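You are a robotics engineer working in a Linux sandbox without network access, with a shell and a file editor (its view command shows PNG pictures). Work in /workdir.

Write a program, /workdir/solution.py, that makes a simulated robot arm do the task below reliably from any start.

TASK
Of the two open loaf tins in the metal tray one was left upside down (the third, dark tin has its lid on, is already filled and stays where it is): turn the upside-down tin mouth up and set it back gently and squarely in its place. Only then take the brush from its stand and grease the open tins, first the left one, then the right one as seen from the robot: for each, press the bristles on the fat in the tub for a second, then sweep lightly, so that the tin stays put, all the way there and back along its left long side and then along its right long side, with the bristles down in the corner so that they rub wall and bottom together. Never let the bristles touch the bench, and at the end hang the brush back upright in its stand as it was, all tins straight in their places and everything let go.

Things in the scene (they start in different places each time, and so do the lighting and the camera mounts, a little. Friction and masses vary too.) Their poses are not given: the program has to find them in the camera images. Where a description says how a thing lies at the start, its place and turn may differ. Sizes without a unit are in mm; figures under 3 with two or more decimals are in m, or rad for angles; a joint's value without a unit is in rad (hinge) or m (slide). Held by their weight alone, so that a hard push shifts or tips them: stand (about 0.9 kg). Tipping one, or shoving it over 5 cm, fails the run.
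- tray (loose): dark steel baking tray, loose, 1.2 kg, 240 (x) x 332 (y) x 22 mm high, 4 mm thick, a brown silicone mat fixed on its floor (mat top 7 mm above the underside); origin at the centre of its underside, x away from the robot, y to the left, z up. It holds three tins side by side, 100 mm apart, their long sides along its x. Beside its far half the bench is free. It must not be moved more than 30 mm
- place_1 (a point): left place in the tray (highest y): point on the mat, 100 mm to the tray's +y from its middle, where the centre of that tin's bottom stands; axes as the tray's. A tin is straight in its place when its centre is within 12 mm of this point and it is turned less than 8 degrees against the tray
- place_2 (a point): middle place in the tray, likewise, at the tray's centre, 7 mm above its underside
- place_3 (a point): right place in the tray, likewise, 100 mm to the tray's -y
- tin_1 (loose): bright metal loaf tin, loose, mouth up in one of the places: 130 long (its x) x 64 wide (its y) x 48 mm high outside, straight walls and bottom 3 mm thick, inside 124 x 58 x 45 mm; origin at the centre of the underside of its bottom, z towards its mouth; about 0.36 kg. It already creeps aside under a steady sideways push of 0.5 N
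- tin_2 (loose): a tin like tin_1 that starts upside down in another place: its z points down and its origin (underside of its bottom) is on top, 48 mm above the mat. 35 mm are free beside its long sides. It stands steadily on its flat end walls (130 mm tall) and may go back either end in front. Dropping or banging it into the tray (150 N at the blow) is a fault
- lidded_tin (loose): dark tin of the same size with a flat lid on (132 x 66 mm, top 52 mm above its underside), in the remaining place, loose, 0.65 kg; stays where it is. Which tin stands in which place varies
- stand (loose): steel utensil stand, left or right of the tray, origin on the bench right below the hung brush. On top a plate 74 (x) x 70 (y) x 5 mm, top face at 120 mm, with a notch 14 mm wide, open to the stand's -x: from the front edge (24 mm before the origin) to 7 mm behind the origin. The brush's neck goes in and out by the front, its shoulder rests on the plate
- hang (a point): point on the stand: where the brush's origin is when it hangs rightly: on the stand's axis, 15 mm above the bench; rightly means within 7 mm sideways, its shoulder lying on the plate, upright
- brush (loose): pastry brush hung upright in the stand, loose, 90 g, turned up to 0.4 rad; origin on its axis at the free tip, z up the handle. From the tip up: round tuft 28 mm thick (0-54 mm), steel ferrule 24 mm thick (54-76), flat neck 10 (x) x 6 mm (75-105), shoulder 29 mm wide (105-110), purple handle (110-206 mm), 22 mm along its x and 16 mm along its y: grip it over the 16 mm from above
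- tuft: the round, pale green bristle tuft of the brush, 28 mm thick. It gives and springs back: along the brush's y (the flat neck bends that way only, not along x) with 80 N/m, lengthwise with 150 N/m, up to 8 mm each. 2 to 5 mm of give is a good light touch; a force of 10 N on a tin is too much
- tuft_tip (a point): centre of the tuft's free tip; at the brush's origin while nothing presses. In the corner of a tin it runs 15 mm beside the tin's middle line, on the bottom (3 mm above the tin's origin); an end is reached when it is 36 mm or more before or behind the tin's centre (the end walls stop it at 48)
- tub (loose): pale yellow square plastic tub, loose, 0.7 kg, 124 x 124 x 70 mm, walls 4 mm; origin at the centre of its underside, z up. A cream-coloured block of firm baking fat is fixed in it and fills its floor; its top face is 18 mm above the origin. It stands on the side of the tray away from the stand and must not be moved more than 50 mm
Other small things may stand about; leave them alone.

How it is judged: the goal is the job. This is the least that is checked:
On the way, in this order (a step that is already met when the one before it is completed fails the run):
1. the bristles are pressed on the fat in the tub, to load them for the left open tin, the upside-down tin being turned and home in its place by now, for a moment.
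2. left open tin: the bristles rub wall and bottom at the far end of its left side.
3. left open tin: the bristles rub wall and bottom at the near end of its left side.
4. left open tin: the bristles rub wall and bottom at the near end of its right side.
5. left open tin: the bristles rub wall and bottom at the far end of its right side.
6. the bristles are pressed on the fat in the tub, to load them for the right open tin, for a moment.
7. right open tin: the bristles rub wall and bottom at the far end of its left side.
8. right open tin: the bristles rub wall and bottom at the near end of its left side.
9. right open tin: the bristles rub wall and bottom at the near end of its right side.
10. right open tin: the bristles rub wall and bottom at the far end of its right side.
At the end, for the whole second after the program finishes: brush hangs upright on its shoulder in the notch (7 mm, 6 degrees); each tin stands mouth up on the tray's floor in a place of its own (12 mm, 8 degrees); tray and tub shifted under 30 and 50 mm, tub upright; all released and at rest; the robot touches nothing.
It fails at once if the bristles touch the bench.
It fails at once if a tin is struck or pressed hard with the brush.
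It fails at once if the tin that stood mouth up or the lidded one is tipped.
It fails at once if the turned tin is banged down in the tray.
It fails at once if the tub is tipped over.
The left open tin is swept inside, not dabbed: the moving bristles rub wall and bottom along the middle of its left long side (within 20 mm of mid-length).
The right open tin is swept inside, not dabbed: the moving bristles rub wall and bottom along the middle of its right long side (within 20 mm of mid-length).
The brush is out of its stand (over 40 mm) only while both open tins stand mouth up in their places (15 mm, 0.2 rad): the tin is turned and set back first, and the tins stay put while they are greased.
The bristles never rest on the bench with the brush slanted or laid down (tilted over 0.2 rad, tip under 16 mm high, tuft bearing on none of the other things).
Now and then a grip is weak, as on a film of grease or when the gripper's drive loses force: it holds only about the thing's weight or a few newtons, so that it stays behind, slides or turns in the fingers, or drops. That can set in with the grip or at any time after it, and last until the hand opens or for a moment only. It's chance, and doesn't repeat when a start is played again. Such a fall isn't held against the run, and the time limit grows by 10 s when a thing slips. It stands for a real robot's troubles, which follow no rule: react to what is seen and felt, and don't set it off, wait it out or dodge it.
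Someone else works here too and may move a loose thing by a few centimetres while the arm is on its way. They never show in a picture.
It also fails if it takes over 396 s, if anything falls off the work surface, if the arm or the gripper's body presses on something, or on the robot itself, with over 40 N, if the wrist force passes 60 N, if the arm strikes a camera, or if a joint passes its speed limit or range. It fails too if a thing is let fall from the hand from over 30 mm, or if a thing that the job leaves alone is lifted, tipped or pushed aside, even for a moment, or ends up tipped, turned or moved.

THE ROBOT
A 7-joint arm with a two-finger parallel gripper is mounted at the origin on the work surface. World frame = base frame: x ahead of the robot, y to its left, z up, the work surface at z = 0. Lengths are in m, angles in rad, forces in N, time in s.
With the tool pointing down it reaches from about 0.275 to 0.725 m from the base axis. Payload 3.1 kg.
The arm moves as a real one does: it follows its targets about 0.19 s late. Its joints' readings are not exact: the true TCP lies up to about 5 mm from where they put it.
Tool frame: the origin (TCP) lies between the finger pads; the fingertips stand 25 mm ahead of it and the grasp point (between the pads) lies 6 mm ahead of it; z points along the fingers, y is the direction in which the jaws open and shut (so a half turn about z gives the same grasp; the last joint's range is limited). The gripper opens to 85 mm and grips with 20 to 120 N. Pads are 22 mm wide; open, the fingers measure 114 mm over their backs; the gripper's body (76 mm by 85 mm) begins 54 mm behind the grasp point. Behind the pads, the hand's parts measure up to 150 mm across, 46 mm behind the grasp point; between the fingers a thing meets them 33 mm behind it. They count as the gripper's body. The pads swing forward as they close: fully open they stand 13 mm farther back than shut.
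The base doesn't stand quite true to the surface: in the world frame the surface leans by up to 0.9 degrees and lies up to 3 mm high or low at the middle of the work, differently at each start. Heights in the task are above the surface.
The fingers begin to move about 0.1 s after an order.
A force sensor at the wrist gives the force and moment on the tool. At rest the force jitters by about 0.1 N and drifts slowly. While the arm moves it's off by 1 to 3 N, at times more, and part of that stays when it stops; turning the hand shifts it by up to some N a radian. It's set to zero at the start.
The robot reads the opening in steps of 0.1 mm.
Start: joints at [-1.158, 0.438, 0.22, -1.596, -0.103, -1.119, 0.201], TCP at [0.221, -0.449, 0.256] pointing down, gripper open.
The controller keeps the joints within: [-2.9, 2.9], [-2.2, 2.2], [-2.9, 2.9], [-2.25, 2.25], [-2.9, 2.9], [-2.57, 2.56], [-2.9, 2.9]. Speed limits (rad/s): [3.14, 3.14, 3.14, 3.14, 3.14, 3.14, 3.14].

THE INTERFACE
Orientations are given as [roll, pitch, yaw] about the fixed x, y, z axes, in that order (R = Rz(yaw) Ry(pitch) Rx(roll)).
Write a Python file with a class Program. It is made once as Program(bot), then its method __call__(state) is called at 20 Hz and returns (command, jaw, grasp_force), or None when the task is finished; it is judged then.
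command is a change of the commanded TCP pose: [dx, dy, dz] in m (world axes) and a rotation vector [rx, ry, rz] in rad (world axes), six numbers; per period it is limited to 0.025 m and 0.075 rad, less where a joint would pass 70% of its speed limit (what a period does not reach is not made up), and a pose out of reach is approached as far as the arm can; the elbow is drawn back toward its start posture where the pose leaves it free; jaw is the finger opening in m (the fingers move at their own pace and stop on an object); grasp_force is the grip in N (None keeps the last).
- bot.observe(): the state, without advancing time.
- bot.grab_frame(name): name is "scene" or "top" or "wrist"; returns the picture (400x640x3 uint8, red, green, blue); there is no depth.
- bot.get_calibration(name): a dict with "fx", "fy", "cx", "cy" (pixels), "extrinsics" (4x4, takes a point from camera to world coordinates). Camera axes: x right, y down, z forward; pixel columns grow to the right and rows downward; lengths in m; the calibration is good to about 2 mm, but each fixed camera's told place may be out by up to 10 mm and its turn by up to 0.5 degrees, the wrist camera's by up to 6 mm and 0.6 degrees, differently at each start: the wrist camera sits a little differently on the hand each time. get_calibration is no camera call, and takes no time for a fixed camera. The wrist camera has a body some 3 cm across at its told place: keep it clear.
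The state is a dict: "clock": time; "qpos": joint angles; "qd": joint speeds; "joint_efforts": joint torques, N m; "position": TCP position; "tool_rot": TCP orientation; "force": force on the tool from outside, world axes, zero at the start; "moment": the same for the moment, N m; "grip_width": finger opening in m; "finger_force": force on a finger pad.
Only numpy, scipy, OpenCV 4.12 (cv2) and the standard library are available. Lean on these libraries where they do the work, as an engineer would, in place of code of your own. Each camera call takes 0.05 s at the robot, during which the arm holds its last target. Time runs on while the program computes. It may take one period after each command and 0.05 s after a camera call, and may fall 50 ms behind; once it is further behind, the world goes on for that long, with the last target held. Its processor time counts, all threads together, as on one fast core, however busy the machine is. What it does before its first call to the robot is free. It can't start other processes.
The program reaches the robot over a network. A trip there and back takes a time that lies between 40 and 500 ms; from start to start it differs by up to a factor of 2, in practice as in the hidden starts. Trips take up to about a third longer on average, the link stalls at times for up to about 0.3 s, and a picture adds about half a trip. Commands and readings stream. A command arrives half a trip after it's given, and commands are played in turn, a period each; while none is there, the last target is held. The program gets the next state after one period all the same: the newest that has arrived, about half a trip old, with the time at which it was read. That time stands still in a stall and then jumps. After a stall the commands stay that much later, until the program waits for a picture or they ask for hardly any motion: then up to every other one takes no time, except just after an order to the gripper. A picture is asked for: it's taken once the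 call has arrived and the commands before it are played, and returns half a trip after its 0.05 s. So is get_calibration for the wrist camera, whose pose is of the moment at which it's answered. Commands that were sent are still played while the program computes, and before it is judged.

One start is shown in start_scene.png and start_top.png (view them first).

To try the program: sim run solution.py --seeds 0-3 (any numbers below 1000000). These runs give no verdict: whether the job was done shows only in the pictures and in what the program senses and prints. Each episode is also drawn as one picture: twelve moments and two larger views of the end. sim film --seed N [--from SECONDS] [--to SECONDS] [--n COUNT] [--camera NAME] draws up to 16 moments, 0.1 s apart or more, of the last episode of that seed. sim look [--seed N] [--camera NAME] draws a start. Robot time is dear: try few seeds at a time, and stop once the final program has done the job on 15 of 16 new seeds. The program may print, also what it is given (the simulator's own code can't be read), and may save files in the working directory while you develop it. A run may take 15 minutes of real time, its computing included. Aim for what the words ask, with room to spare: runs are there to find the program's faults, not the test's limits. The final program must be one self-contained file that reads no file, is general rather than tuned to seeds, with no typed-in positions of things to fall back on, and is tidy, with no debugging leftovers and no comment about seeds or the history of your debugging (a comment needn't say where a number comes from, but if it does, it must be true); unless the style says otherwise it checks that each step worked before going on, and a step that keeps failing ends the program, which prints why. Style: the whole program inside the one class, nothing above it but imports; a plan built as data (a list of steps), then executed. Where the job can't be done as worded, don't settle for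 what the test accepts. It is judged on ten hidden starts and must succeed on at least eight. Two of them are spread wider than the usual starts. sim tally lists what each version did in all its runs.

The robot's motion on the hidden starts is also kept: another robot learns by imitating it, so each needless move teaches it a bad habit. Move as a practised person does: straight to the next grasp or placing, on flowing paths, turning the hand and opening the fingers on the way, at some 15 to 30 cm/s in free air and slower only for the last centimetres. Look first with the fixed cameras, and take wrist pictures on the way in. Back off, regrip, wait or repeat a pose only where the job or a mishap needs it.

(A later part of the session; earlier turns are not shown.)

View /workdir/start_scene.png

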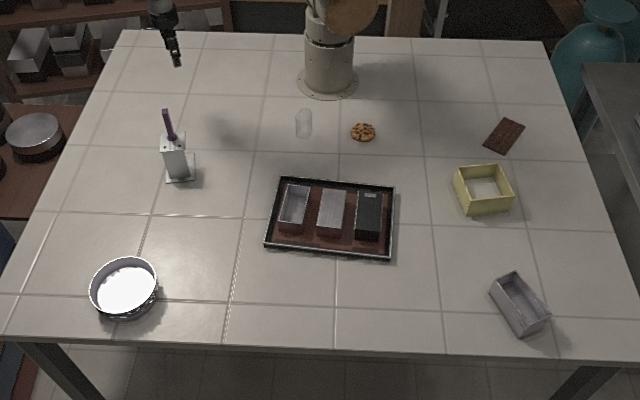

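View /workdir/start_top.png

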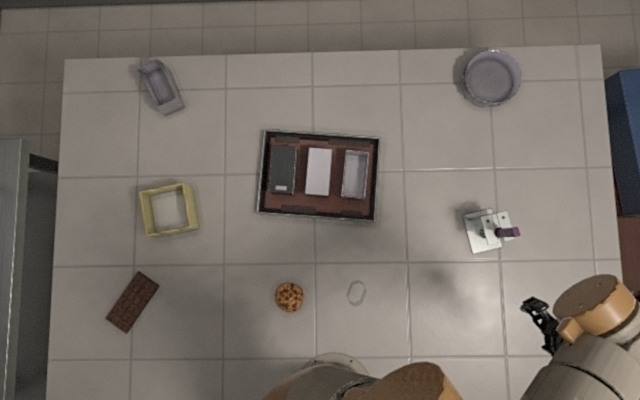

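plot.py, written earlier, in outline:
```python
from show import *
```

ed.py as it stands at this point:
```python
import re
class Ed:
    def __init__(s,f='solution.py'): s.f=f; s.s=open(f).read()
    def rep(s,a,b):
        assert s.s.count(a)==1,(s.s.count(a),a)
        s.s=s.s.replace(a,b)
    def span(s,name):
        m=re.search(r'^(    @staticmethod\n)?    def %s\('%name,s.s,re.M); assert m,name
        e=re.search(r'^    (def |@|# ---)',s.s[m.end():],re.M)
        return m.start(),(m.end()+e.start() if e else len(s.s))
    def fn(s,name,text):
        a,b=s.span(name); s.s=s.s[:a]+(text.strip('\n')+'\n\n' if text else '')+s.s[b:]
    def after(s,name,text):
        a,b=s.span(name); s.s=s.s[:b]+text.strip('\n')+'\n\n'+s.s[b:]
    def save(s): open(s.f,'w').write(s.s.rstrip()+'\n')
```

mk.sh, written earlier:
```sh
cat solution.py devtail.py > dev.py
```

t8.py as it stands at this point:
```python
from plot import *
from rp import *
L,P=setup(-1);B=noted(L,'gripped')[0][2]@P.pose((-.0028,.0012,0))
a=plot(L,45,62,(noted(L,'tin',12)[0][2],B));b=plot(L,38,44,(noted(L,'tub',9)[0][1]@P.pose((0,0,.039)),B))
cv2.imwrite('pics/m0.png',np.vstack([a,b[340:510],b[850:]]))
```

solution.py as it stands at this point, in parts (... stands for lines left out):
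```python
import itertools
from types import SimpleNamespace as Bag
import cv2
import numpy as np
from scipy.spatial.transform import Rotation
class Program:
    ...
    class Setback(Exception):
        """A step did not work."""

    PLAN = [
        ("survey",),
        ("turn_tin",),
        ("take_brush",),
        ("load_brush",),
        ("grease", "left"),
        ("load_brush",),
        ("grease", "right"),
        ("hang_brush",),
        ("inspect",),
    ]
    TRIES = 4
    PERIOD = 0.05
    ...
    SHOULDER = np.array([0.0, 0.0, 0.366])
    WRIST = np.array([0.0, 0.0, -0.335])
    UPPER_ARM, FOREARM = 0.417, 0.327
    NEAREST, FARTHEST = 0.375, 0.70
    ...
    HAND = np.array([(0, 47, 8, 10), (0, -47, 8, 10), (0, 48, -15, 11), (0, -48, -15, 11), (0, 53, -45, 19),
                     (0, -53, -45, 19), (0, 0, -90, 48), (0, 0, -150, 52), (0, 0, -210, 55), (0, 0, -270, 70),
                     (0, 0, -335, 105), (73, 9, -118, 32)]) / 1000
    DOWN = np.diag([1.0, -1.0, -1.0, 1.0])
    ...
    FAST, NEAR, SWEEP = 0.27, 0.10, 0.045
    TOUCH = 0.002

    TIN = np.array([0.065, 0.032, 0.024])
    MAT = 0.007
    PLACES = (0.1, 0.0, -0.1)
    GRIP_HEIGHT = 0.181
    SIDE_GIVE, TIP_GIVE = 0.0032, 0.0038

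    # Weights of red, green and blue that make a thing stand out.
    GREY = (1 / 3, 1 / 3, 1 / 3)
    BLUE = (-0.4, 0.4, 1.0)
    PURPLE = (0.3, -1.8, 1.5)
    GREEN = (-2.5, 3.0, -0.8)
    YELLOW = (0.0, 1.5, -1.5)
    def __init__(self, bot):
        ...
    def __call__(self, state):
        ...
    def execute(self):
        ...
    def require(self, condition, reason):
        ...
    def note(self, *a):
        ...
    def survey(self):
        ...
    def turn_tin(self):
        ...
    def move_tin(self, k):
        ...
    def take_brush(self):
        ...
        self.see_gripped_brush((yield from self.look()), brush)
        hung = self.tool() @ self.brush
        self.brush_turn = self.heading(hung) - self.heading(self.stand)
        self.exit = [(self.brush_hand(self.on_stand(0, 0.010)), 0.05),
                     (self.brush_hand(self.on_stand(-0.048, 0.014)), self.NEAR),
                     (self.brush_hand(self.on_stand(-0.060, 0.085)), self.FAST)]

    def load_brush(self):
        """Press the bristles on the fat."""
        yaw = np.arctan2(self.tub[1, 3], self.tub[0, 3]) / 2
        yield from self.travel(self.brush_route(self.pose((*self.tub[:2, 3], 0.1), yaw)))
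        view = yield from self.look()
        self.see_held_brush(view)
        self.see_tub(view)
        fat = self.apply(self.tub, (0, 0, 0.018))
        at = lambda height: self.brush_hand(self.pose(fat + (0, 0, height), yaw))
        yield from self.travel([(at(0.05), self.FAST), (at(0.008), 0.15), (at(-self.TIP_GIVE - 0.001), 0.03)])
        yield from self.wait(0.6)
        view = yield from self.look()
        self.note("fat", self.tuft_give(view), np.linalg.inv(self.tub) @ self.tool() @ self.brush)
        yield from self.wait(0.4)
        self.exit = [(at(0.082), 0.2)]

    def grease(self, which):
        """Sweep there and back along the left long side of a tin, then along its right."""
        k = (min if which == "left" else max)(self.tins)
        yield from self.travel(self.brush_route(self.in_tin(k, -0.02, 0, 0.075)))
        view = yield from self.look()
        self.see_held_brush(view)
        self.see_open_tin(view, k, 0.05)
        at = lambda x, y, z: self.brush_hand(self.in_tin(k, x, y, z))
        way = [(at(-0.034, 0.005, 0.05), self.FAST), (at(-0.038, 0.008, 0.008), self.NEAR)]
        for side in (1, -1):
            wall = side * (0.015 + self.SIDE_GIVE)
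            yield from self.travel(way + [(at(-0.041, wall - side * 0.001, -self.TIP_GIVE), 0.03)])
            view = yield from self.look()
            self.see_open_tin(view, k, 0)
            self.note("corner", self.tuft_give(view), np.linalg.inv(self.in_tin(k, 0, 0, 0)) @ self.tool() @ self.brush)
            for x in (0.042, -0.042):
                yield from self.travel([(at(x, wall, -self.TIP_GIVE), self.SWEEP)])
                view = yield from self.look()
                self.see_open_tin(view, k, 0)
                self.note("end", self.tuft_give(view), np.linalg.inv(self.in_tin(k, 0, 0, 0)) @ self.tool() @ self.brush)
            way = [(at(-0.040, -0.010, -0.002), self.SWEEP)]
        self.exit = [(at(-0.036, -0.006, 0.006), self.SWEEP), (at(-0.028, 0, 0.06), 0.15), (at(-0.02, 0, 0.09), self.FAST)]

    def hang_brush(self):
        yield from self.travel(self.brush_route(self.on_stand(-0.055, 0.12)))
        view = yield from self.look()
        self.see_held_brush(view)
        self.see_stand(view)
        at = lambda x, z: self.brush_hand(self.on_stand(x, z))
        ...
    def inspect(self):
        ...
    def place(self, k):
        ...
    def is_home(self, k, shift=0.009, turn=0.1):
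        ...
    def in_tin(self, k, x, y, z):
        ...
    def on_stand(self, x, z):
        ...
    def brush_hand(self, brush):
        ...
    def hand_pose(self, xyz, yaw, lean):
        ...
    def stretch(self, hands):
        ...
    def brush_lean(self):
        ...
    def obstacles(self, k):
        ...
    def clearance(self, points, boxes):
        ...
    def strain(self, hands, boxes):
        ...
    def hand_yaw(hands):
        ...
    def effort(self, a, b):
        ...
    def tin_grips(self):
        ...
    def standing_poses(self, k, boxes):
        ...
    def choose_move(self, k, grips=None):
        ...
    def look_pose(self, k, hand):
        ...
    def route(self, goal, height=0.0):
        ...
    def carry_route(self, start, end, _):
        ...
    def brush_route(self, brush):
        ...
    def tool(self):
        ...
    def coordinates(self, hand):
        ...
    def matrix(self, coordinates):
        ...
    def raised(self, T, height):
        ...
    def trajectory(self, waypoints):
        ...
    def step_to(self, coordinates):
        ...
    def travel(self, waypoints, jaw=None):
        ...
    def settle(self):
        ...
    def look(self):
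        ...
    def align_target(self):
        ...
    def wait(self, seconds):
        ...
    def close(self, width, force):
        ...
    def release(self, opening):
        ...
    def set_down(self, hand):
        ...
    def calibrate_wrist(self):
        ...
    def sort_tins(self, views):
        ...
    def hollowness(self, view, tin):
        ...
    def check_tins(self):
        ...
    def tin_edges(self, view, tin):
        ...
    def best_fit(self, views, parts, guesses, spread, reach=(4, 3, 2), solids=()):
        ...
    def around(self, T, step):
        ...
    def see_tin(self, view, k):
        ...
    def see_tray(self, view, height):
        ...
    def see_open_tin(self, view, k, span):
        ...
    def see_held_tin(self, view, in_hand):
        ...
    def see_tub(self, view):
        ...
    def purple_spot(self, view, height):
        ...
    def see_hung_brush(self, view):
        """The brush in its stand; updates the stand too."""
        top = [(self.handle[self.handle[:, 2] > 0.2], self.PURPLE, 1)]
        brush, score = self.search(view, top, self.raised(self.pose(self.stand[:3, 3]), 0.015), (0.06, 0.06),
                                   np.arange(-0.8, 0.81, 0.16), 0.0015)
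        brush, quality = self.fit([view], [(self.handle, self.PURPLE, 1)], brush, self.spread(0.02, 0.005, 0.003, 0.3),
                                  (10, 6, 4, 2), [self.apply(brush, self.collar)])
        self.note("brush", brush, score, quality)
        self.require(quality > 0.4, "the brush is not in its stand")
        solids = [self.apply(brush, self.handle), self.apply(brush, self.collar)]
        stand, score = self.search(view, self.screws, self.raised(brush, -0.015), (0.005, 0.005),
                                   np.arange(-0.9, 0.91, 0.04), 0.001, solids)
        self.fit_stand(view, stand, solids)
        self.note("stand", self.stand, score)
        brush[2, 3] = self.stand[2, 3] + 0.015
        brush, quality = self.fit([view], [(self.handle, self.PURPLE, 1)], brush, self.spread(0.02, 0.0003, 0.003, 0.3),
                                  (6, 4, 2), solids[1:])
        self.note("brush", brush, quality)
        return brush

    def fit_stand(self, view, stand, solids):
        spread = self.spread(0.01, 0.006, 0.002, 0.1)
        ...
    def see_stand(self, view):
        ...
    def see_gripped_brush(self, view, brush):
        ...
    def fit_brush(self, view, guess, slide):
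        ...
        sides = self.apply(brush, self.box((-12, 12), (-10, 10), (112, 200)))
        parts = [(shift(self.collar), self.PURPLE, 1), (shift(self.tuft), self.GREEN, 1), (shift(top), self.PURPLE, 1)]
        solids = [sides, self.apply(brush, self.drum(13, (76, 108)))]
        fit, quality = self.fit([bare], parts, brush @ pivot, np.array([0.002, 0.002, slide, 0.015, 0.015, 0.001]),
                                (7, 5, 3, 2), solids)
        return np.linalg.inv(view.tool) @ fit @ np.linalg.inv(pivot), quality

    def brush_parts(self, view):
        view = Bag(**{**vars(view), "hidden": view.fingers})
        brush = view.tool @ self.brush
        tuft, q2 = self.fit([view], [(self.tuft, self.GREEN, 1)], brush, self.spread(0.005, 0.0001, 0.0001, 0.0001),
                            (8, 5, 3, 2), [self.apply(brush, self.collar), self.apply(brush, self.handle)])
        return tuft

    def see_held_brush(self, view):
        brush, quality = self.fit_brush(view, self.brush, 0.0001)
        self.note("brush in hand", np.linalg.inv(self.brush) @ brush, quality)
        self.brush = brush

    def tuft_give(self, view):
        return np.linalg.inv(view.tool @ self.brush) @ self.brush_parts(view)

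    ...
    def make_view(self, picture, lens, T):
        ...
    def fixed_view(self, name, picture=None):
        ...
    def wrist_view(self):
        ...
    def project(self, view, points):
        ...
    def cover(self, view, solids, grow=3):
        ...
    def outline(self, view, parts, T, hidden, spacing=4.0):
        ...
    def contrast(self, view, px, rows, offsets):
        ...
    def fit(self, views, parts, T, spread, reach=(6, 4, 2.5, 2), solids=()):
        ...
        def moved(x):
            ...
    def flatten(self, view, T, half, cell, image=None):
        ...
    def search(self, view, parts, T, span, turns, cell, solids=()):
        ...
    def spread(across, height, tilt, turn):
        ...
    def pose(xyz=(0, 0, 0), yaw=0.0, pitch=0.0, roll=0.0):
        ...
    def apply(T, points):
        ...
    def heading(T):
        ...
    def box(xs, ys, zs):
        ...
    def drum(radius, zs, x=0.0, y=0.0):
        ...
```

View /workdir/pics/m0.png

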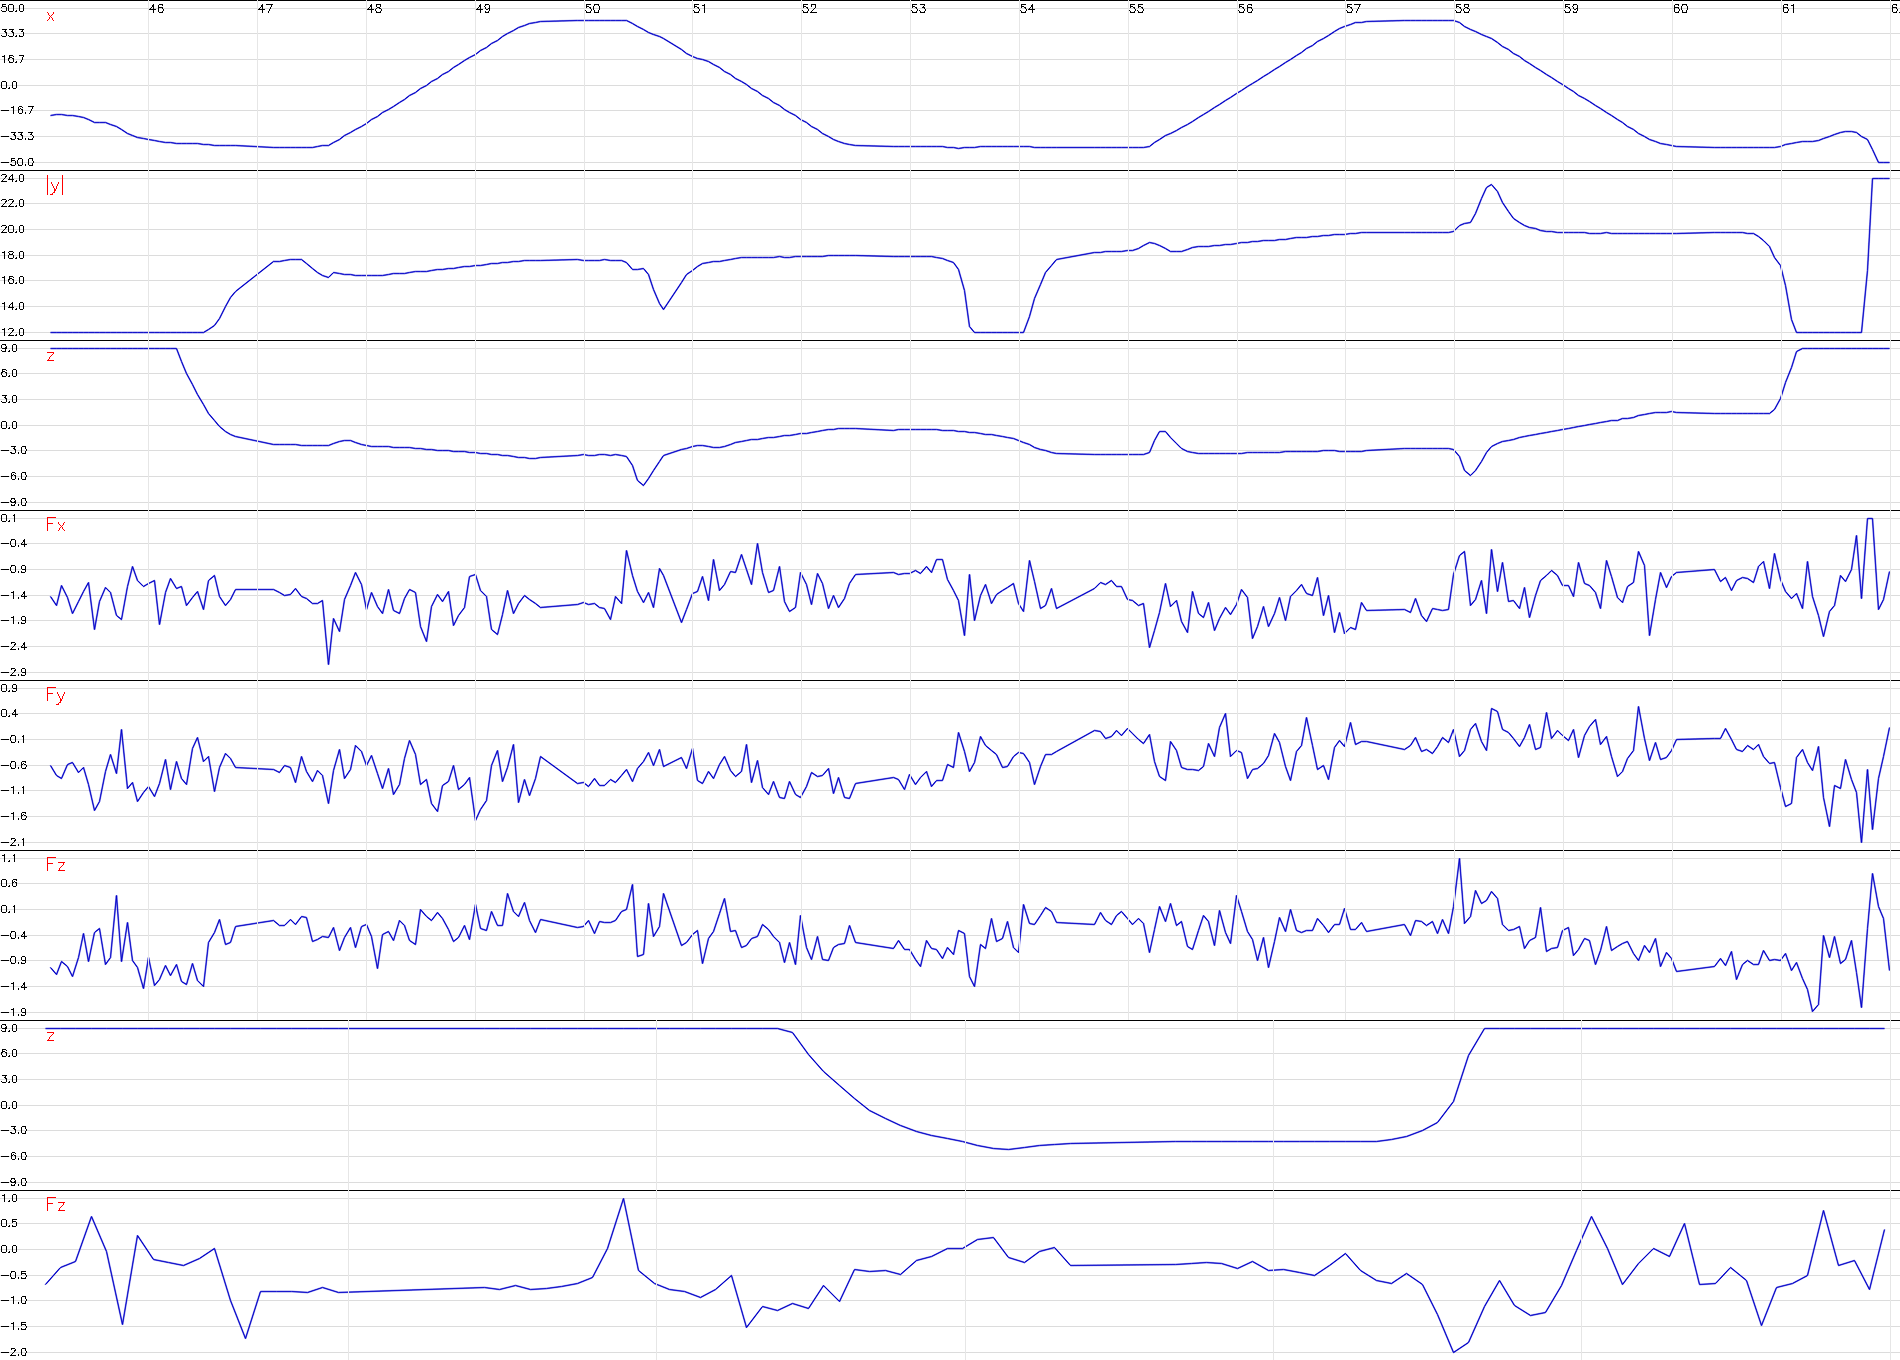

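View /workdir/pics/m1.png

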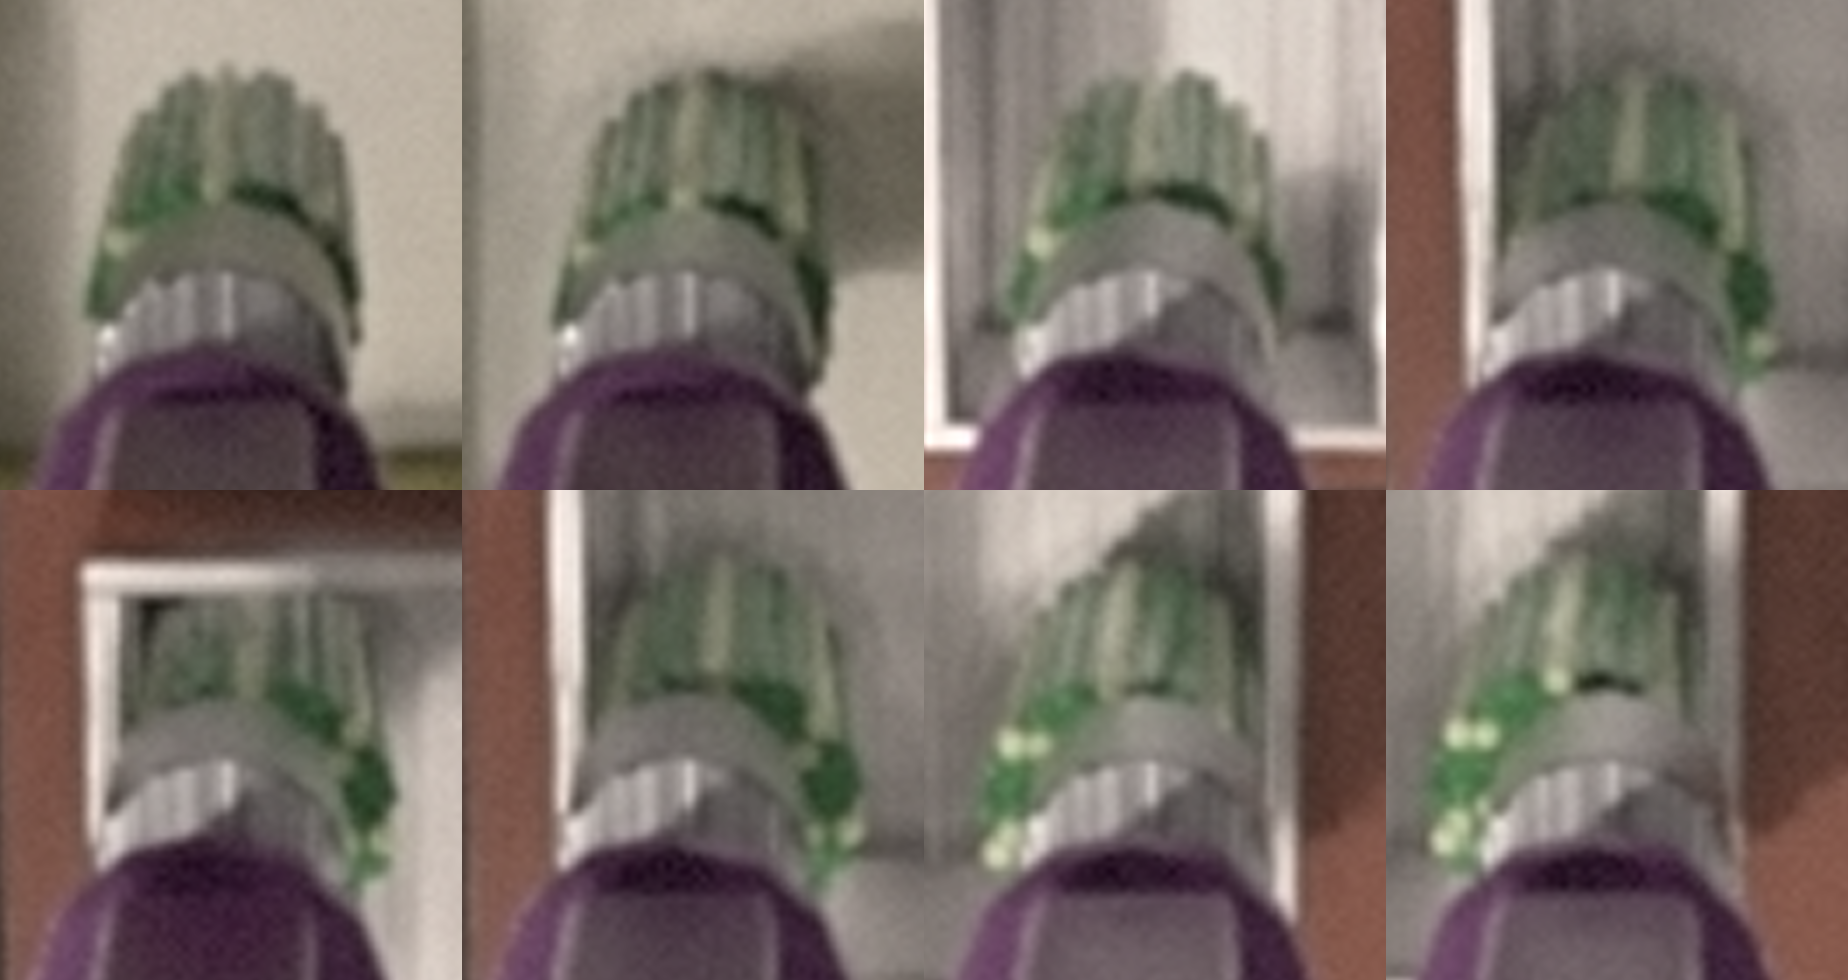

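```bash
cd /workdir; cat > exp1.py <<'E'

class Program(Program):
    PLAN=[('survey',),('exp',)]
    def exp(s):
        for c in ((0.62,0.04),(0.52,-0.12)):
            h=lambda x:s.hand_pose((c[0]+x,c[1],0.2),0,0.05)
            yield from s.travel(s.route(h(-.042)));yield from s.look();yield from s.wait(.3);s.align_target();yield from s.travel([(h(-.042),.02)]);yield from s.wait(.5)
            base=s.target.copy()
            for T,kind in ((1.2,0),(2.2,0),(2.2,1),(3.2,1)):
                n=int(T*20)
                for i in range(1,2*n+1):
                    u=i/n if i<=n else 2-i/n
                    f=0.5-0.5*np.cos(np.pi*u) if kind==0 else u**3*(10-15*u+6*u*u)
                    yield s.step_to(base+[0.084*f,0,0,0,0,0])
                yield from s.wait(.4)
E
cat solution.py devtail.py exp1.py > dev.py; sim run dev.py --seeds 0; cat > t9.py <<'E'
from plot import *
from solution import Program
L=load(-1)
S=[s for s in L['states'] if s[0]['clock']>5]
t=np.array([s[0]['clock'] for s in S]);p=np.array([(Program.pose(s[0]['position'],*s[0]['tool_rot'][::-1])@[-.009,0,.185,1])[:3] for s in S]);tg=np.array([s[1][:3] for s in S]);q=np.array([s[0]['qd'] for s in S])
W=1900;H=200
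rows=[(p[:,0]*1e3,(450,690)),((p[:,1]-tg[:,1])*1e3,(-6,6)),((p[:,2]-.015)*1e3,(-6,6))]+[(q[:,i],(-.3,.3)) for i in range(5)]
im=np.full((H*len(rows),W,3),255,np.uint8)
for r,(v,(lo,hi)) in enumerate(rows):
    for g in np.linspace(lo,hi,7):
        y=int(r*H+H-8-(g-lo)/(hi-lo)*(H-16));cv2.line(im,(0,y),(W,y),(220,220,220));cv2.putText(im,'%.1f'%g,(0,y+3),0,.35,(0,0,0))
    cv2.polylines(im,[np.c_[40+(t-t[0])/(t[-1]-t[0])*(W-50),r*H+H-8-(np.clip(v,lo,hi)-lo)/(hi-lo)*(H-16)].astype(np.int32)],False,(200,0,0),1,cv2.LINE_AA)
cv2.imwrite('pics/m0.png',im)
E
python3 t9.py
```

View /workdir/pics/m0.png

```text
seed 0: ran (49.48 s, 0.17 s of it while the program computed)
  peaks (forces smoothed over 0.04 s; joint_speed as a share of its limit): {'wrist_N': 1.4, 'joint_speed': 0.17}
  printed:
    Done.
seed 0 drawn, picture: /workdir/pics/film_29_0.png
1 run
```

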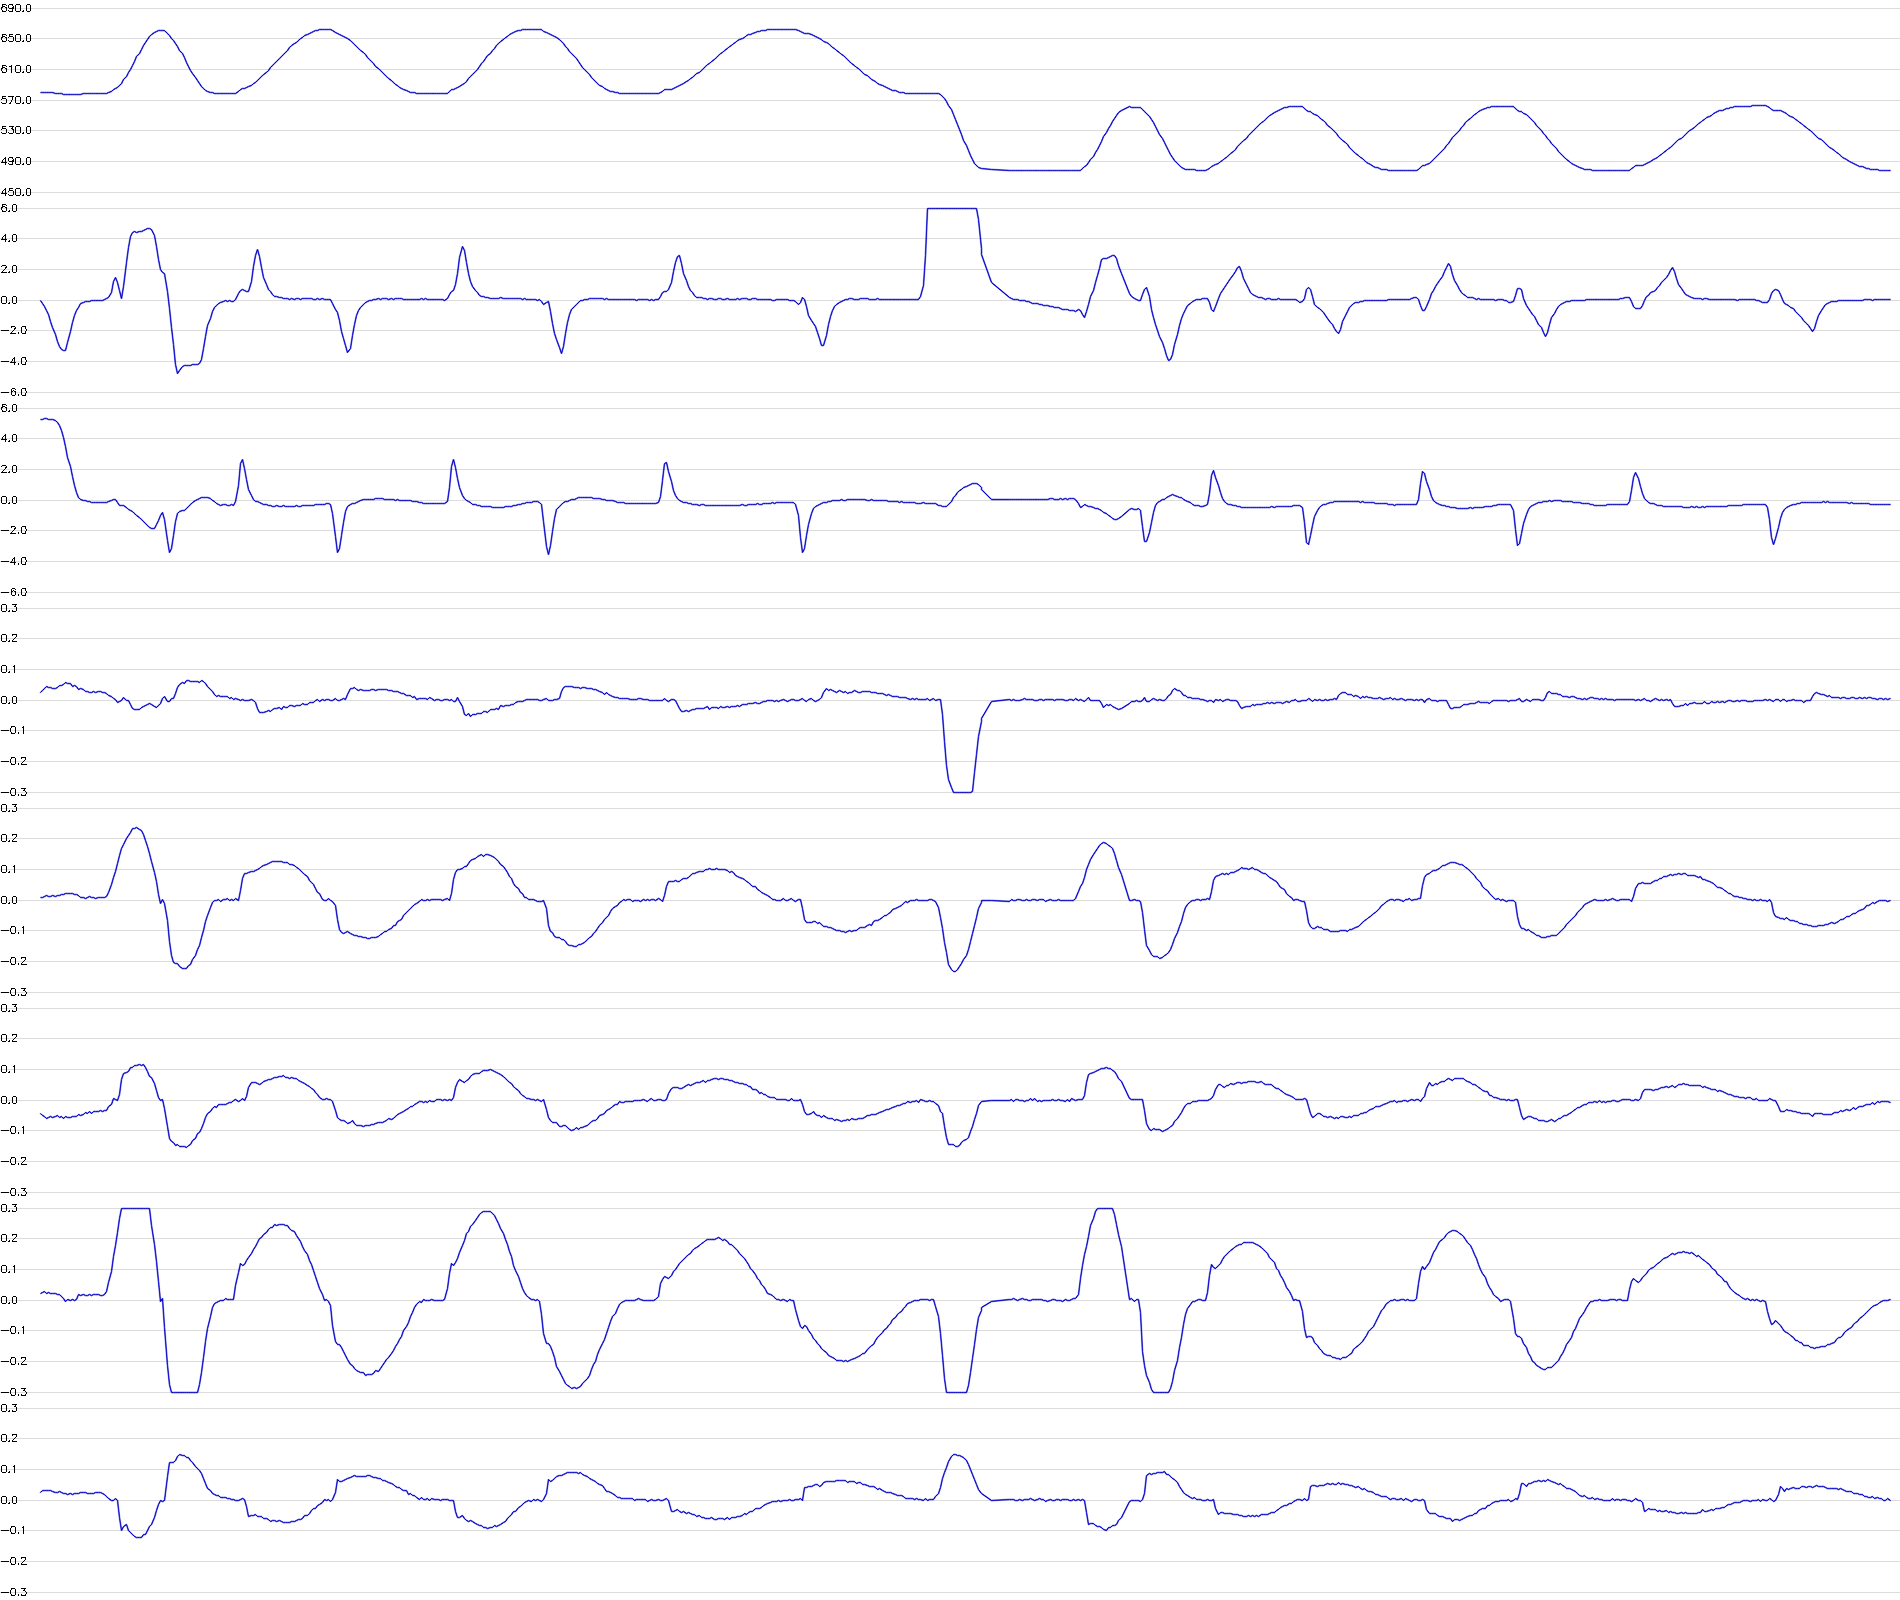

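```bash
cd /workdir; python3 - <<'E'
from ed import Ed
e=Ed()
e.fn('load_brush','''
    def load_brush(self):
        """Press the bristles on the fat."""
        yaw = np.arctan2(self.tub[1, 3], self.tub[0, 3]) / 2
        yield from self.travel(self.brush_route(self.pose((*self.tub[:2, 3], 0.1), yaw)))
        view = yield from self.look()
        self.see_held_brush(view)
        self.see_tub(view)
        free = self.resting_force()
        fat = self.apply(self.tub, (0, 0, 0.018))
        at = lambda height: self.brush_hand(self.pose(fat + (0, 0, height), yaw))
        yield from self.travel([(at(0.05), self.FAST), (at(0.008), 0.15), (at(-self.TIP_GIVE), 0.03)])
        yield from self.settle()
        forces = []
        for _ in range(20):
            yield np.zeros(6)
            forces.append(self.state["force"][2])
        self.note("fat", (np.mean(forces[5:]) - free) / 0.15, np.linalg.inv(self.tub) @ self.tool() @ self.brush)
        self.exit = [(at(0.082), 0.2)]

    def resting_force(self):
        after_picture, self.state = self.state, self.bot.observe()
        return (after_picture["force"][2] + self.state["force"][2]) / 2
''')
e.fn('grease','''
    def grease(self, which):
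        """Sweep there and back along the left long side of a tin, then along its right."""
        k = (min if which == "left" else max)(self.tins)
        yield from self.travel(self.brush_route(self.in_tin(k, -0.025, 0, 0.075)))
        view = yield from self.look()
        self.see_held_brush(view)
        self.see_open_tin(view, k, 0.05)
        free = self.resting_force()
        at = lambda x, y, z: self.brush_hand(self.in_tin(k, x, y, z))
        way = [(at(-0.034, 0.004, 0.05), self.FAST), (at(-0.038, 0.008, 0.008), self.NEAR)]
        depth = -self.TIP_GIVE
        for side in (1, -1):
            wall = side * (0.015 + self.SIDE_GIVE)
            yield from self.travel(way + [(at(-0.041, wall, depth), 0.03)])
            view = yield from self.look()
            self.see_open_tin(view, k, 0)
            self.note("corner", (self.resting_force() - free) / 0.15, np.linalg.inv(self.in_tin(k, 0, 0, 0)) @ self.tool() @ self.brush)
            yield from self.travel([(at(-0.036, wall, depth), self.SWEEP), (at(0.0425, wall, depth), self.SWEEP)])
            yield from self.travel([(at(0.038, wall, depth + 0.002), self.SWEEP), (at(0.025, wall, depth), self.SWEEP),
                                    (at(-0.0425, wall, depth), self.SWEEP)])
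            way = [(at(-0.040, -0.008, -0.001), self.SWEEP)]
        self.exit = [(at(-0.036, -0.006, 0.006), self.SWEEP), (at(-0.028, 0, 0.06), 0.15), (at(-0.02, 0, 0.09), self.FAST)]
''')
e.fn('brush_parts','');e.fn('tuft_give','')
e.rep('''        self.note("brush", brush, quality)
''','''        self.note("brush", brush, quality)
        brush, quality = self.fit([view], [(self.collar, self.PURPLE, 1)], brush, self.spread(0.005, 0.0001, 0.0001, 0.0001),
                                  (5, 3, 2), solids[:1])
        self.note("collar", np.linalg.inv(self.stand) @ brush, quality)
''')
e.rep("SIDE_GIVE, TIP_GIVE = 0.0032, 0.0038","SIDE_GIVE, TIP_GIVE = 0.003, 0.003")
e.save()
E
sh mk.sh; sim run dev.py --seeds 1-6; for i in -6 -5 -4 -3 -2 -1; do echo "== $i"; python3 show.py $i delay mount tin tray standing held touch closed check collar gripped "brush in hand" tub fat corner plate; done
```

```text
seed 1: ran (91.11 s, 2.23 s of it while the program computed)
  peaks (forces smoothed over 0.04 s; joint_speed as a share of its limit): {'wrist_N': 24.35, 'joint_speed': 0.44}
  printed:
    Done.
seed 2: ran (90.26 s, 2.15 s of it while the program computed)
  peaks (forces smoothed over 0.04 s; joint_speed as a share of its limit): {'wrist_N': 14.04, 'joint_speed': 0.52}
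  printed:
    Done.
seed 3: ran (95.75 s, 2.21 s of it while the program computed)
  peaks (forces smoothed over 0.04 s; joint_speed as a share of its limit): {'wrist_N': 18.07, 'joint_speed': 0.65}
  printed:
    Done.
seed 4: ran (91.51 s, 2.17 s of it while the program computed)
  peaks (forces smoothed over 0.04 s; joint_speed as a share of its limit): {'wrist_N': 21.5, 'joint_speed': 0.47}
  printed:
    Done.
seed 5: ran (95.24 s, 2.07 s of it while the program computed)
  peaks (forces smoothed over 0.04 s; joint_speed as a share of its limit): {'wrist_N': 29.93, 'joint_speed': 0.45}
  printed:
    Done.
seed 6: ran (38.49 s, 2.61 s of it while the program computed)
  peaks (forces smoothed over 0.04 s; joint_speed as a share of its limit): {'wrist_N': 10.17, 'joint_speed': 0.66}
  printed:
    31.8 s, take_brush: the stand is not to be seen
    33.5 s, take_brush: the stand is not to be seen
    35.1 s, take_brush: the stand is not to be seen
    36.8 s, take_brush: the stand is not to be seen
    Stopped: take_brush keeps failing.
seed 1 drawn, picture: /workdir/pics/film_35_1.png
seed 2 drawn, picture: /workdir/pics/film_35_2.png
seed 3 drawn, picture: /workdir/pics/film_35_3.png
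seed 4 drawn, picture: /workdir/pics/film_35_4.png
seed 5 drawn, picture: /workdir/pics/film_35_5.png
seed 6 drawn, picture: /workdir/pics/film_35_6.png
6 run
== -6
0.7 #0 delay 0.367
0.7 #1 mount [-3.9 2.5 -1.5|0.0 -0.0 -0.1] 0.852
== -5
1.0 #0 delay 0.450
1.0 #1 mount [0.1 0.8 5.2|0.0 0.0 -0.1] 0.705
== -4
0.7 #0 delay 0.367
0.7 #1 mount [-5.2 1.4 1.3|-0.0 0.0 0.1] 0.847
4.6 #2 tin 2 [651.2 -83.7 30.4|0.0 0.0 -9.2] 0.557 1.000
4.6 #2 tray [666.3 15.6 -0.6|0.0 -0.0 -8.4] 0.381 0.990
6.6 #2 closed 0.063 89.093
10.5 #3 held [-0.4 0.3 4.3|-0.2 -1.9 0.5] 0.926
13.5 #3 touch -1.998
18.4 #4 standing [2.4 -3.7 -4.1|-0.3 0.0 -0.1] 0.738
20.2 #4 closed 0.063 91.115
24.2 #5 held [-4.0 -0.3 5.7|-0.0 -0.4 -0.8] 1.000
26.9 #5 touch -1.070
30.1 #6 check 1 [-3.4 -0.4 0.1|0.0 -0.0 -2.2] 0.623 1.000 0.045
30.1 #6 check 2 [-3.1 -0.2 0.1|-0.0 -0.0 -0.9] 0.627 1.000 0.044
31.1 #7 plate [491.6 356.9 -2.5|-0.0 -0.0 -5.7] 0.840
31.1 #7 collar [-0.3 -0.4 15.0|-0.0 0.0 -18.0] 1.000
33.6 #7 closed 0.015 60.915
34.0 #8 plate [490.7 356.9 0.7|-0.0 -0.0 -5.8] 0.845
34.0 #8 gripped [-31.9 0.1 181.0|180.0 -10.3 0.0] [-31.9 0.0 181.0|180.0 -10.3 0.0]
38.6 #9 brush in hand [-0.7 -0.2 0.0|-0.0 0.5 -0.0] 0.864
38.6 #9 tub [481.2 -286.8 -5.4|-0.0 -0.0 -4.8] 0.411 0.989
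41.3 #9 fat 5.398 [-0.2 0.2 15.2|0.0 0.0 -9.8]
44.2 #10 brush in hand [-0.2 -0.9 0.0|-0.3 0.1 0.0] 0.760
44.2 #10 tin 1 [665.7 13.8 33.1|-0.0 0.0 -9.1] 0.471 0.930
46.4 #11 tin 1 [665.3 12.9 30.0|-0.0 -0.0 -9.2] 0 1.000
46.4 #11 corner 2.248 [-40.4 18.3 0.6|-0.0 -0.1 0.1]
53.0 #12 tin 1 [665.0 12.7 31.5|-0.0 0.0 -9.2] 0 0.956
53.0 #12 corner 4.531 [-40.6 -17.4 -4.2|0.0 -0.1 -0.0]
61.1 #13 brush in hand [-0.1 1.0 0.0|0.3 0.0 -0.0] 0.840
61.1 #13 tub [483.8 -287.3 -4.0|0.0 -0.1 -4.7] 0.498 0.990
63.7 #13 fat 3.087 [-0.6 0.5 14.2|-0.0 0.1 -10.6]
66.2 #14 brush in hand [0.0 -0.8 0.0|-0.2 -0.0 0.0] 0.708
66.2 #14 tin 2 [653.6 -84.9 31.6|0.0 0.0 -7.9] 0.547 0.940
68.3 #15 tin 2 [652.8 -85.4 30.7|-0.0 -0.0 -8.2] 0 0.821
68.3 #15 corner 1.061 [-40.7 17.2 -2.1|-0.1 0.0 0.3]
74.9 #16 tin 2 [653.4 -85.6 31.3|0.0 -0.0 -8.2] 0 0.889
74.9 #16 corner 0.655 [-41.1 -17.3 -2.5|0.0 -0.1 -0.1]
83.6 #17 brush in hand [-0.0 0.6 -0.0|0.1 0.0 -0.0] 0.880
83.6 #17 plate [492.0 355.5 -0.7|0.0 -0.0 -5.4] 0.866
88.1 #18 plate [491.9 356.1 -0.9|0.0 -0.0 -5.2] 0.876
88.1 #18 collar [0.9 -0.7 15.0|-0.0 0.0 -18.8] 1.000
88.1 #19 check 1 [-3.6 -0.5 0.1|0.0 -0.0 -2.4] 0.639 0.969 0.041
88.1 #19 check 2 [-3.0 -0.2 0.1|-0.0 -0.0 -0.6] 0.638 1.000 0.038
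== -3
0.9 #0 delay 0.400
0.9 #1 mount [-3.2 -3.4 -0.3|0.0 -0.0 -0.0] 0.787
4.9 #2 tin 2 [599.2 -86.7 28.7|0.0 0.0 8.4] 0.668 1.000
4.9 #2 tray [585.2 11.3 -2.3|-0.0 0.0 8.3] 0.352 0.970
7.0 #2 closed 0.063 88.652
10.9 #3 held [1.4 -0.3 -0.6|0.2 -0.7 -0.1] 0.726
12.8 #3 touch 3.315
18.2 #4 standing [1.4 -2.6 0.3|2.9 -0.1 -0.7] 0.735
20.1 #4 closed 0.063 91.657
24.6 #5 held [-0.6 -0.6 -1.6|-1.5 0.3 -0.2] 0.911
26.7 #5 touch 2.345
29.3 #6 check 0 [-1.9 -0.9 0.1|0.0 -0.0 -0.3] 0.678 1.000 0.041
29.3 #6 check 2 [-1.3 -0.1 0.1|-0.0 -0.0 -0.0] 0.711 1.000 0.045
30.4 #7 plate [465.0 -279.1 -1.1|-0.0 -0.0 -7.8] 0.978
30.4 #7 collar [1.6 1.7 15.0|0.0 0.0 23.5] 1.000
32.7 #7 closed 0.015 60.617
33.1 #8 plate [465.5 -278.2 -0.6|0.0 0.0 -7.9] 0.994
33.1 #8 gripped [-27.7 -0.2 184.3|-180.0 -9.1 0.1] [-27.7 0.0 184.3|180.0 -9.1 0.0]
38.2 #9 brush in hand [-3.6 0.5 0.0|0.1 1.3 0.0] 0.714
38.2 #9 tub [489.6 471.6 -1.3|-0.0 0.1 19.4] 0.441 1.000
40.9 #9 fat 4.235 [0.1 -0.0 15.0|0.0 -0.1 3.0]
43.9 #10 brush in hand [-0.9 0.3 0.0|0.2 0.3 0.0] 0.739
43.9 #10 tin 0 [573.0 108.3 29.6|-0.0 -0.0 7.9] 0.464 1.000
46.2 #11 tin 0 [572.8 107.6 29.4|0.0 -0.0 7.9] 0 1.000
46.2 #11 corner 1.517 [-40.3 18.3 -2.6|-0.0 -0.0 -0.0]
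52.8 #12 tin 0 [572.8 107.8 30.0|-0.0 0.0 7.7] 0 1.000
52.8 #12 corner 1.927 [-39.7 -17.7 -2.9|0.0 -0.1 0.2]
61.0 #13 brush in hand [0.6 -0.2 -0.0|-0.0 0.2 -0.0] 1.000
61.0 #13 tub [490.9 470.8 -1.1|-0.0 0.1 19.5] 0.402 1.000
63.6 #13 fat 3.511 [-0.7 -0.3 14.5|-0.0 -0.0 2.5]
67.4 #14 brush in hand [-0.2 -0.7 0.0|-0.2 0.1 -0.0] 0.833
67.4 #14 tin 2 [601.3 -90.6 29.8|0.0 0.0 8.1] 0.519 1.000
69.6 #15 tin 2 [600.4 -89.6 28.9|0.0 0.0 8.3] 0 1.000
69.6 #15 corner 4.815 [-41.6 15.9 -2.5|-0.1 0.1 -0.3]
76.3 #16 tin 2 [600.6 -89.4 29.8|-0.0 0.0 8.1] 0 1.000
76.3 #16 corner 3.009 [-41.4 -17.7 -4.2|0.0 0.0 0.2]
84.3 #17 brush in hand [0.2 0.2 0.0|0.1 -0.1 -0.0] 0.833
84.3 #17 plate [465.1 -278.8 -1.2|0.0 0.0 -7.7] 0.941
88.8 #18 plate [465.3 -278.4 -0.7|0.0 0.0 -7.8] 0.981
88.8 #18 collar [0.3 1.5 15.0|0.0 0.0 20.6] 1.000
88.8 #19 check 0 [-1.9 -1.0 0.1|0.0 -0.0 -0.4] 0.680 1.000 0.040
88.8 #19 check 2 [-1.4 -0.1 0.1|-0.0 -0.0 0.0] 0.711 1.000 0.045
== -2
1.0 #0 delay 0.475
1.0 #1 mount [3.4 2.0 3.0|-0.0 0.0 0.1] 0.683
5.1 #2 tin 0 [547.9 27.4 30.2|-0.0 0.0 -5.3] 0.709 1.000
5.1 #2 tray [545.3 -70.9 -0.8|0.0 0.0 -4.6] 0.444 0.877
7.2 #2 closed 0.063 91.858
11.3 #3 held [0.0 0.3 0.3|-0.2 -0.1 0.1] 0.987
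14.4 #3 touch 0.052
19.7 #4 standing [5.9 -0.9 -8.4|1.1 -0.1 -0.1] 0.586
21.6 #4 closed 0.063 90.446
25.8 #5 held [0.3 -1.5 5.2|0.1 2.2 -1.2] 0.796
27.6 #5 touch 3.545
30.5 #6 check 0 [-8.0 -0.7 0.1|0.0 -0.0 -1.2] 0.692 1.000 0.027
30.5 #6 check 1 [-5.7 1.1 0.1|-0.0 -0.0 -1.2] 0.695 1.000 0.029
31.7 #7 plate [374.6 337.1 0.1|0.0 -0.0 1.5] 0.978
31.7 #7 collar [-0.7 -0.7 15.0|-0.0 0.0 -21.9] 1.000
34.2 #7 closed 0.015 60.737
34.7 #8 plate [373.6 336.8 1.3|0.0 -0.0 1.4] 0.939
34.7 #8 gripped [-0.0 0.0 186.2|180.0 -0.0 0.0] [-0.0 0.0 186.2|180.0 -0.0 0.0]
40.1 #9 brush in hand [-1.1 0.8 0.0|0.2 0.3 0.0] 0.867
40.1 #9 tub [452.9 -423.3 -5.1|0.0 -0.0 -11.6] 0.556 1.000
42.8 #9 fat 0.801 [-0.0 0.1 15.0|-0.0 0.0 -9.4]
46.3 #10 brush in hand [-0.1 -0.1 0.0|-0.1 -0.0 0.0] 0.767
46.3 #10 tin 0 [548.6 28.6 31.5|0.0 -0.0 -6.0] 0.557 0.970
48.6 #11 tin 0 [547.6 28.1 29.1|-0.0 -0.0 -6.0] 0 1.000
48.6 #11 corner 0.807 [-41.1 17.5 -1.0|-0.1 0.1 -0.0]
55.5 #12 tin 0 [548.6 27.2 29.8|-0.0 -0.0 -6.0] 0 1.000
55.5 #12 corner 2.344 [-41.6 -17.0 -3.3|0.0 -0.1 0.0]
64.3 #13 brush in hand [-0.1 0.1 -0.0|0.1 0.1 0.0] 0.897
64.3 #13 tub [451.7 -422.2 -7.9|0.1 -0.0 -11.6] 0.551 1.000
66.9 #13 fat 4.068 [-0.6 0.8 13.7|0.0 0.1 -9.9]
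70.3 #14 brush in hand [-0.4 -0.5 0.0|-0.2 0.1 0.0] 0.793
70.3 #14 tin 1 [543.9 -70.8 29.9|0.0 0.0 -6.5] 0.589 0.969
72.6 #15 tin 1 [542.4 -70.2 28.0|0.0 -0.0 -6.4] 0 1.000
72.6 #15 corner -0.515 [-40.3 17.1 -1.1|-0.1 0.1 -0.1]
79.3 #16 tin 1 [543.9 -71.1 28.6|0.0 -0.0 -6.4] 0 1.000
79.3 #16 corner 1.475 [-42.3 -16.9 -3.1|0.0 -0.0 0.0]
88.2 #17 brush in hand [0.4 0.3 -0.0|0.2 -0.1 -0.0] 0.833
88.2 #17 plate [375.4 336.6 -0.6|0.0 -0.0 1.2] 0.957
92.9 #18 plate [376.1 336.8 1.5|0.0 -0.0 1.9] 0.991
92.9 #18 collar [-9.4 3.0 15.0|-0.0 0.0 -26.4] 0.000
92.9 #19 check 0 [-8.1 -1.1 0.1|0.0 -0.0 -1.1] 0.700 1.000 0.027
92.9 #19 check 1 [-5.8 0.7 0.1|-0.0 -0.0 -1.2] 0.695 0.969 0.028
== -1
0.7 #0 delay 0.367
0.7 #1 mount [-1.0 2.5 -3.9|0.0 0.0 -0.0] 0.800
4.6 #2 tin 2 [521.0 -13.9 32.8|-0.0 0.2 -1.3] 0.896 0.798
4.6 #2 tray [529.3 83.4 1.8|-0.0 0.0 -2.5] 0.400 0.685
6.7 #2 closed 0.063 92.450
10.7 #3 held [2.1 -0.4 3.0|0.2 0.8 0.3] 0.916
13.3 #3 touch -0.526
19.5 #4 standing [4.2 2.9 -1.9|0.0 -0.1 0.0] 0.692
21.3 #4 closed 0.063 92.313
25.4 #5 held [-0.8 0.3 -2.0|0.6 0.8 -0.2] 0.878
27.8 #5 touch 0.557
30.9 #6 check 1 [2.6 -0.9 0.1|0.0 0.0 -0.7] 0.657 1.000 0.028
30.9 #6 check 2 [-0.6 -0.8 0.1|0.0 -0.0 -0.3] 0.678 1.000 0.026
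32.7 #8 check 1 [2.5 -1.0 0.1|0.0 0.0 -0.7] 0.659 1.000 0.027
32.7 #8 check 2 [-0.5 -0.8 0.1|0.0 -0.0 -0.2] 0.683 1.000 0.026
34.3 #10 check 1 [2.5 -0.9 0.1|0.0 0.0 -0.7] 0.654 1.000 0.027
34.3 #10 check 2 [-0.4 -0.8 0.1|0.0 -0.0 -0.3] 0.683 0.969 0.026
35.9 #12 check 1 [2.5 -1.0 0.1|0.0 0.0 -0.7] 0.657 1.000 0.027
35.9 #12 check 2 [-0.6 -0.9 0.1|0.0 -0.0 -0.4] 0.680 0.969 0.026
```

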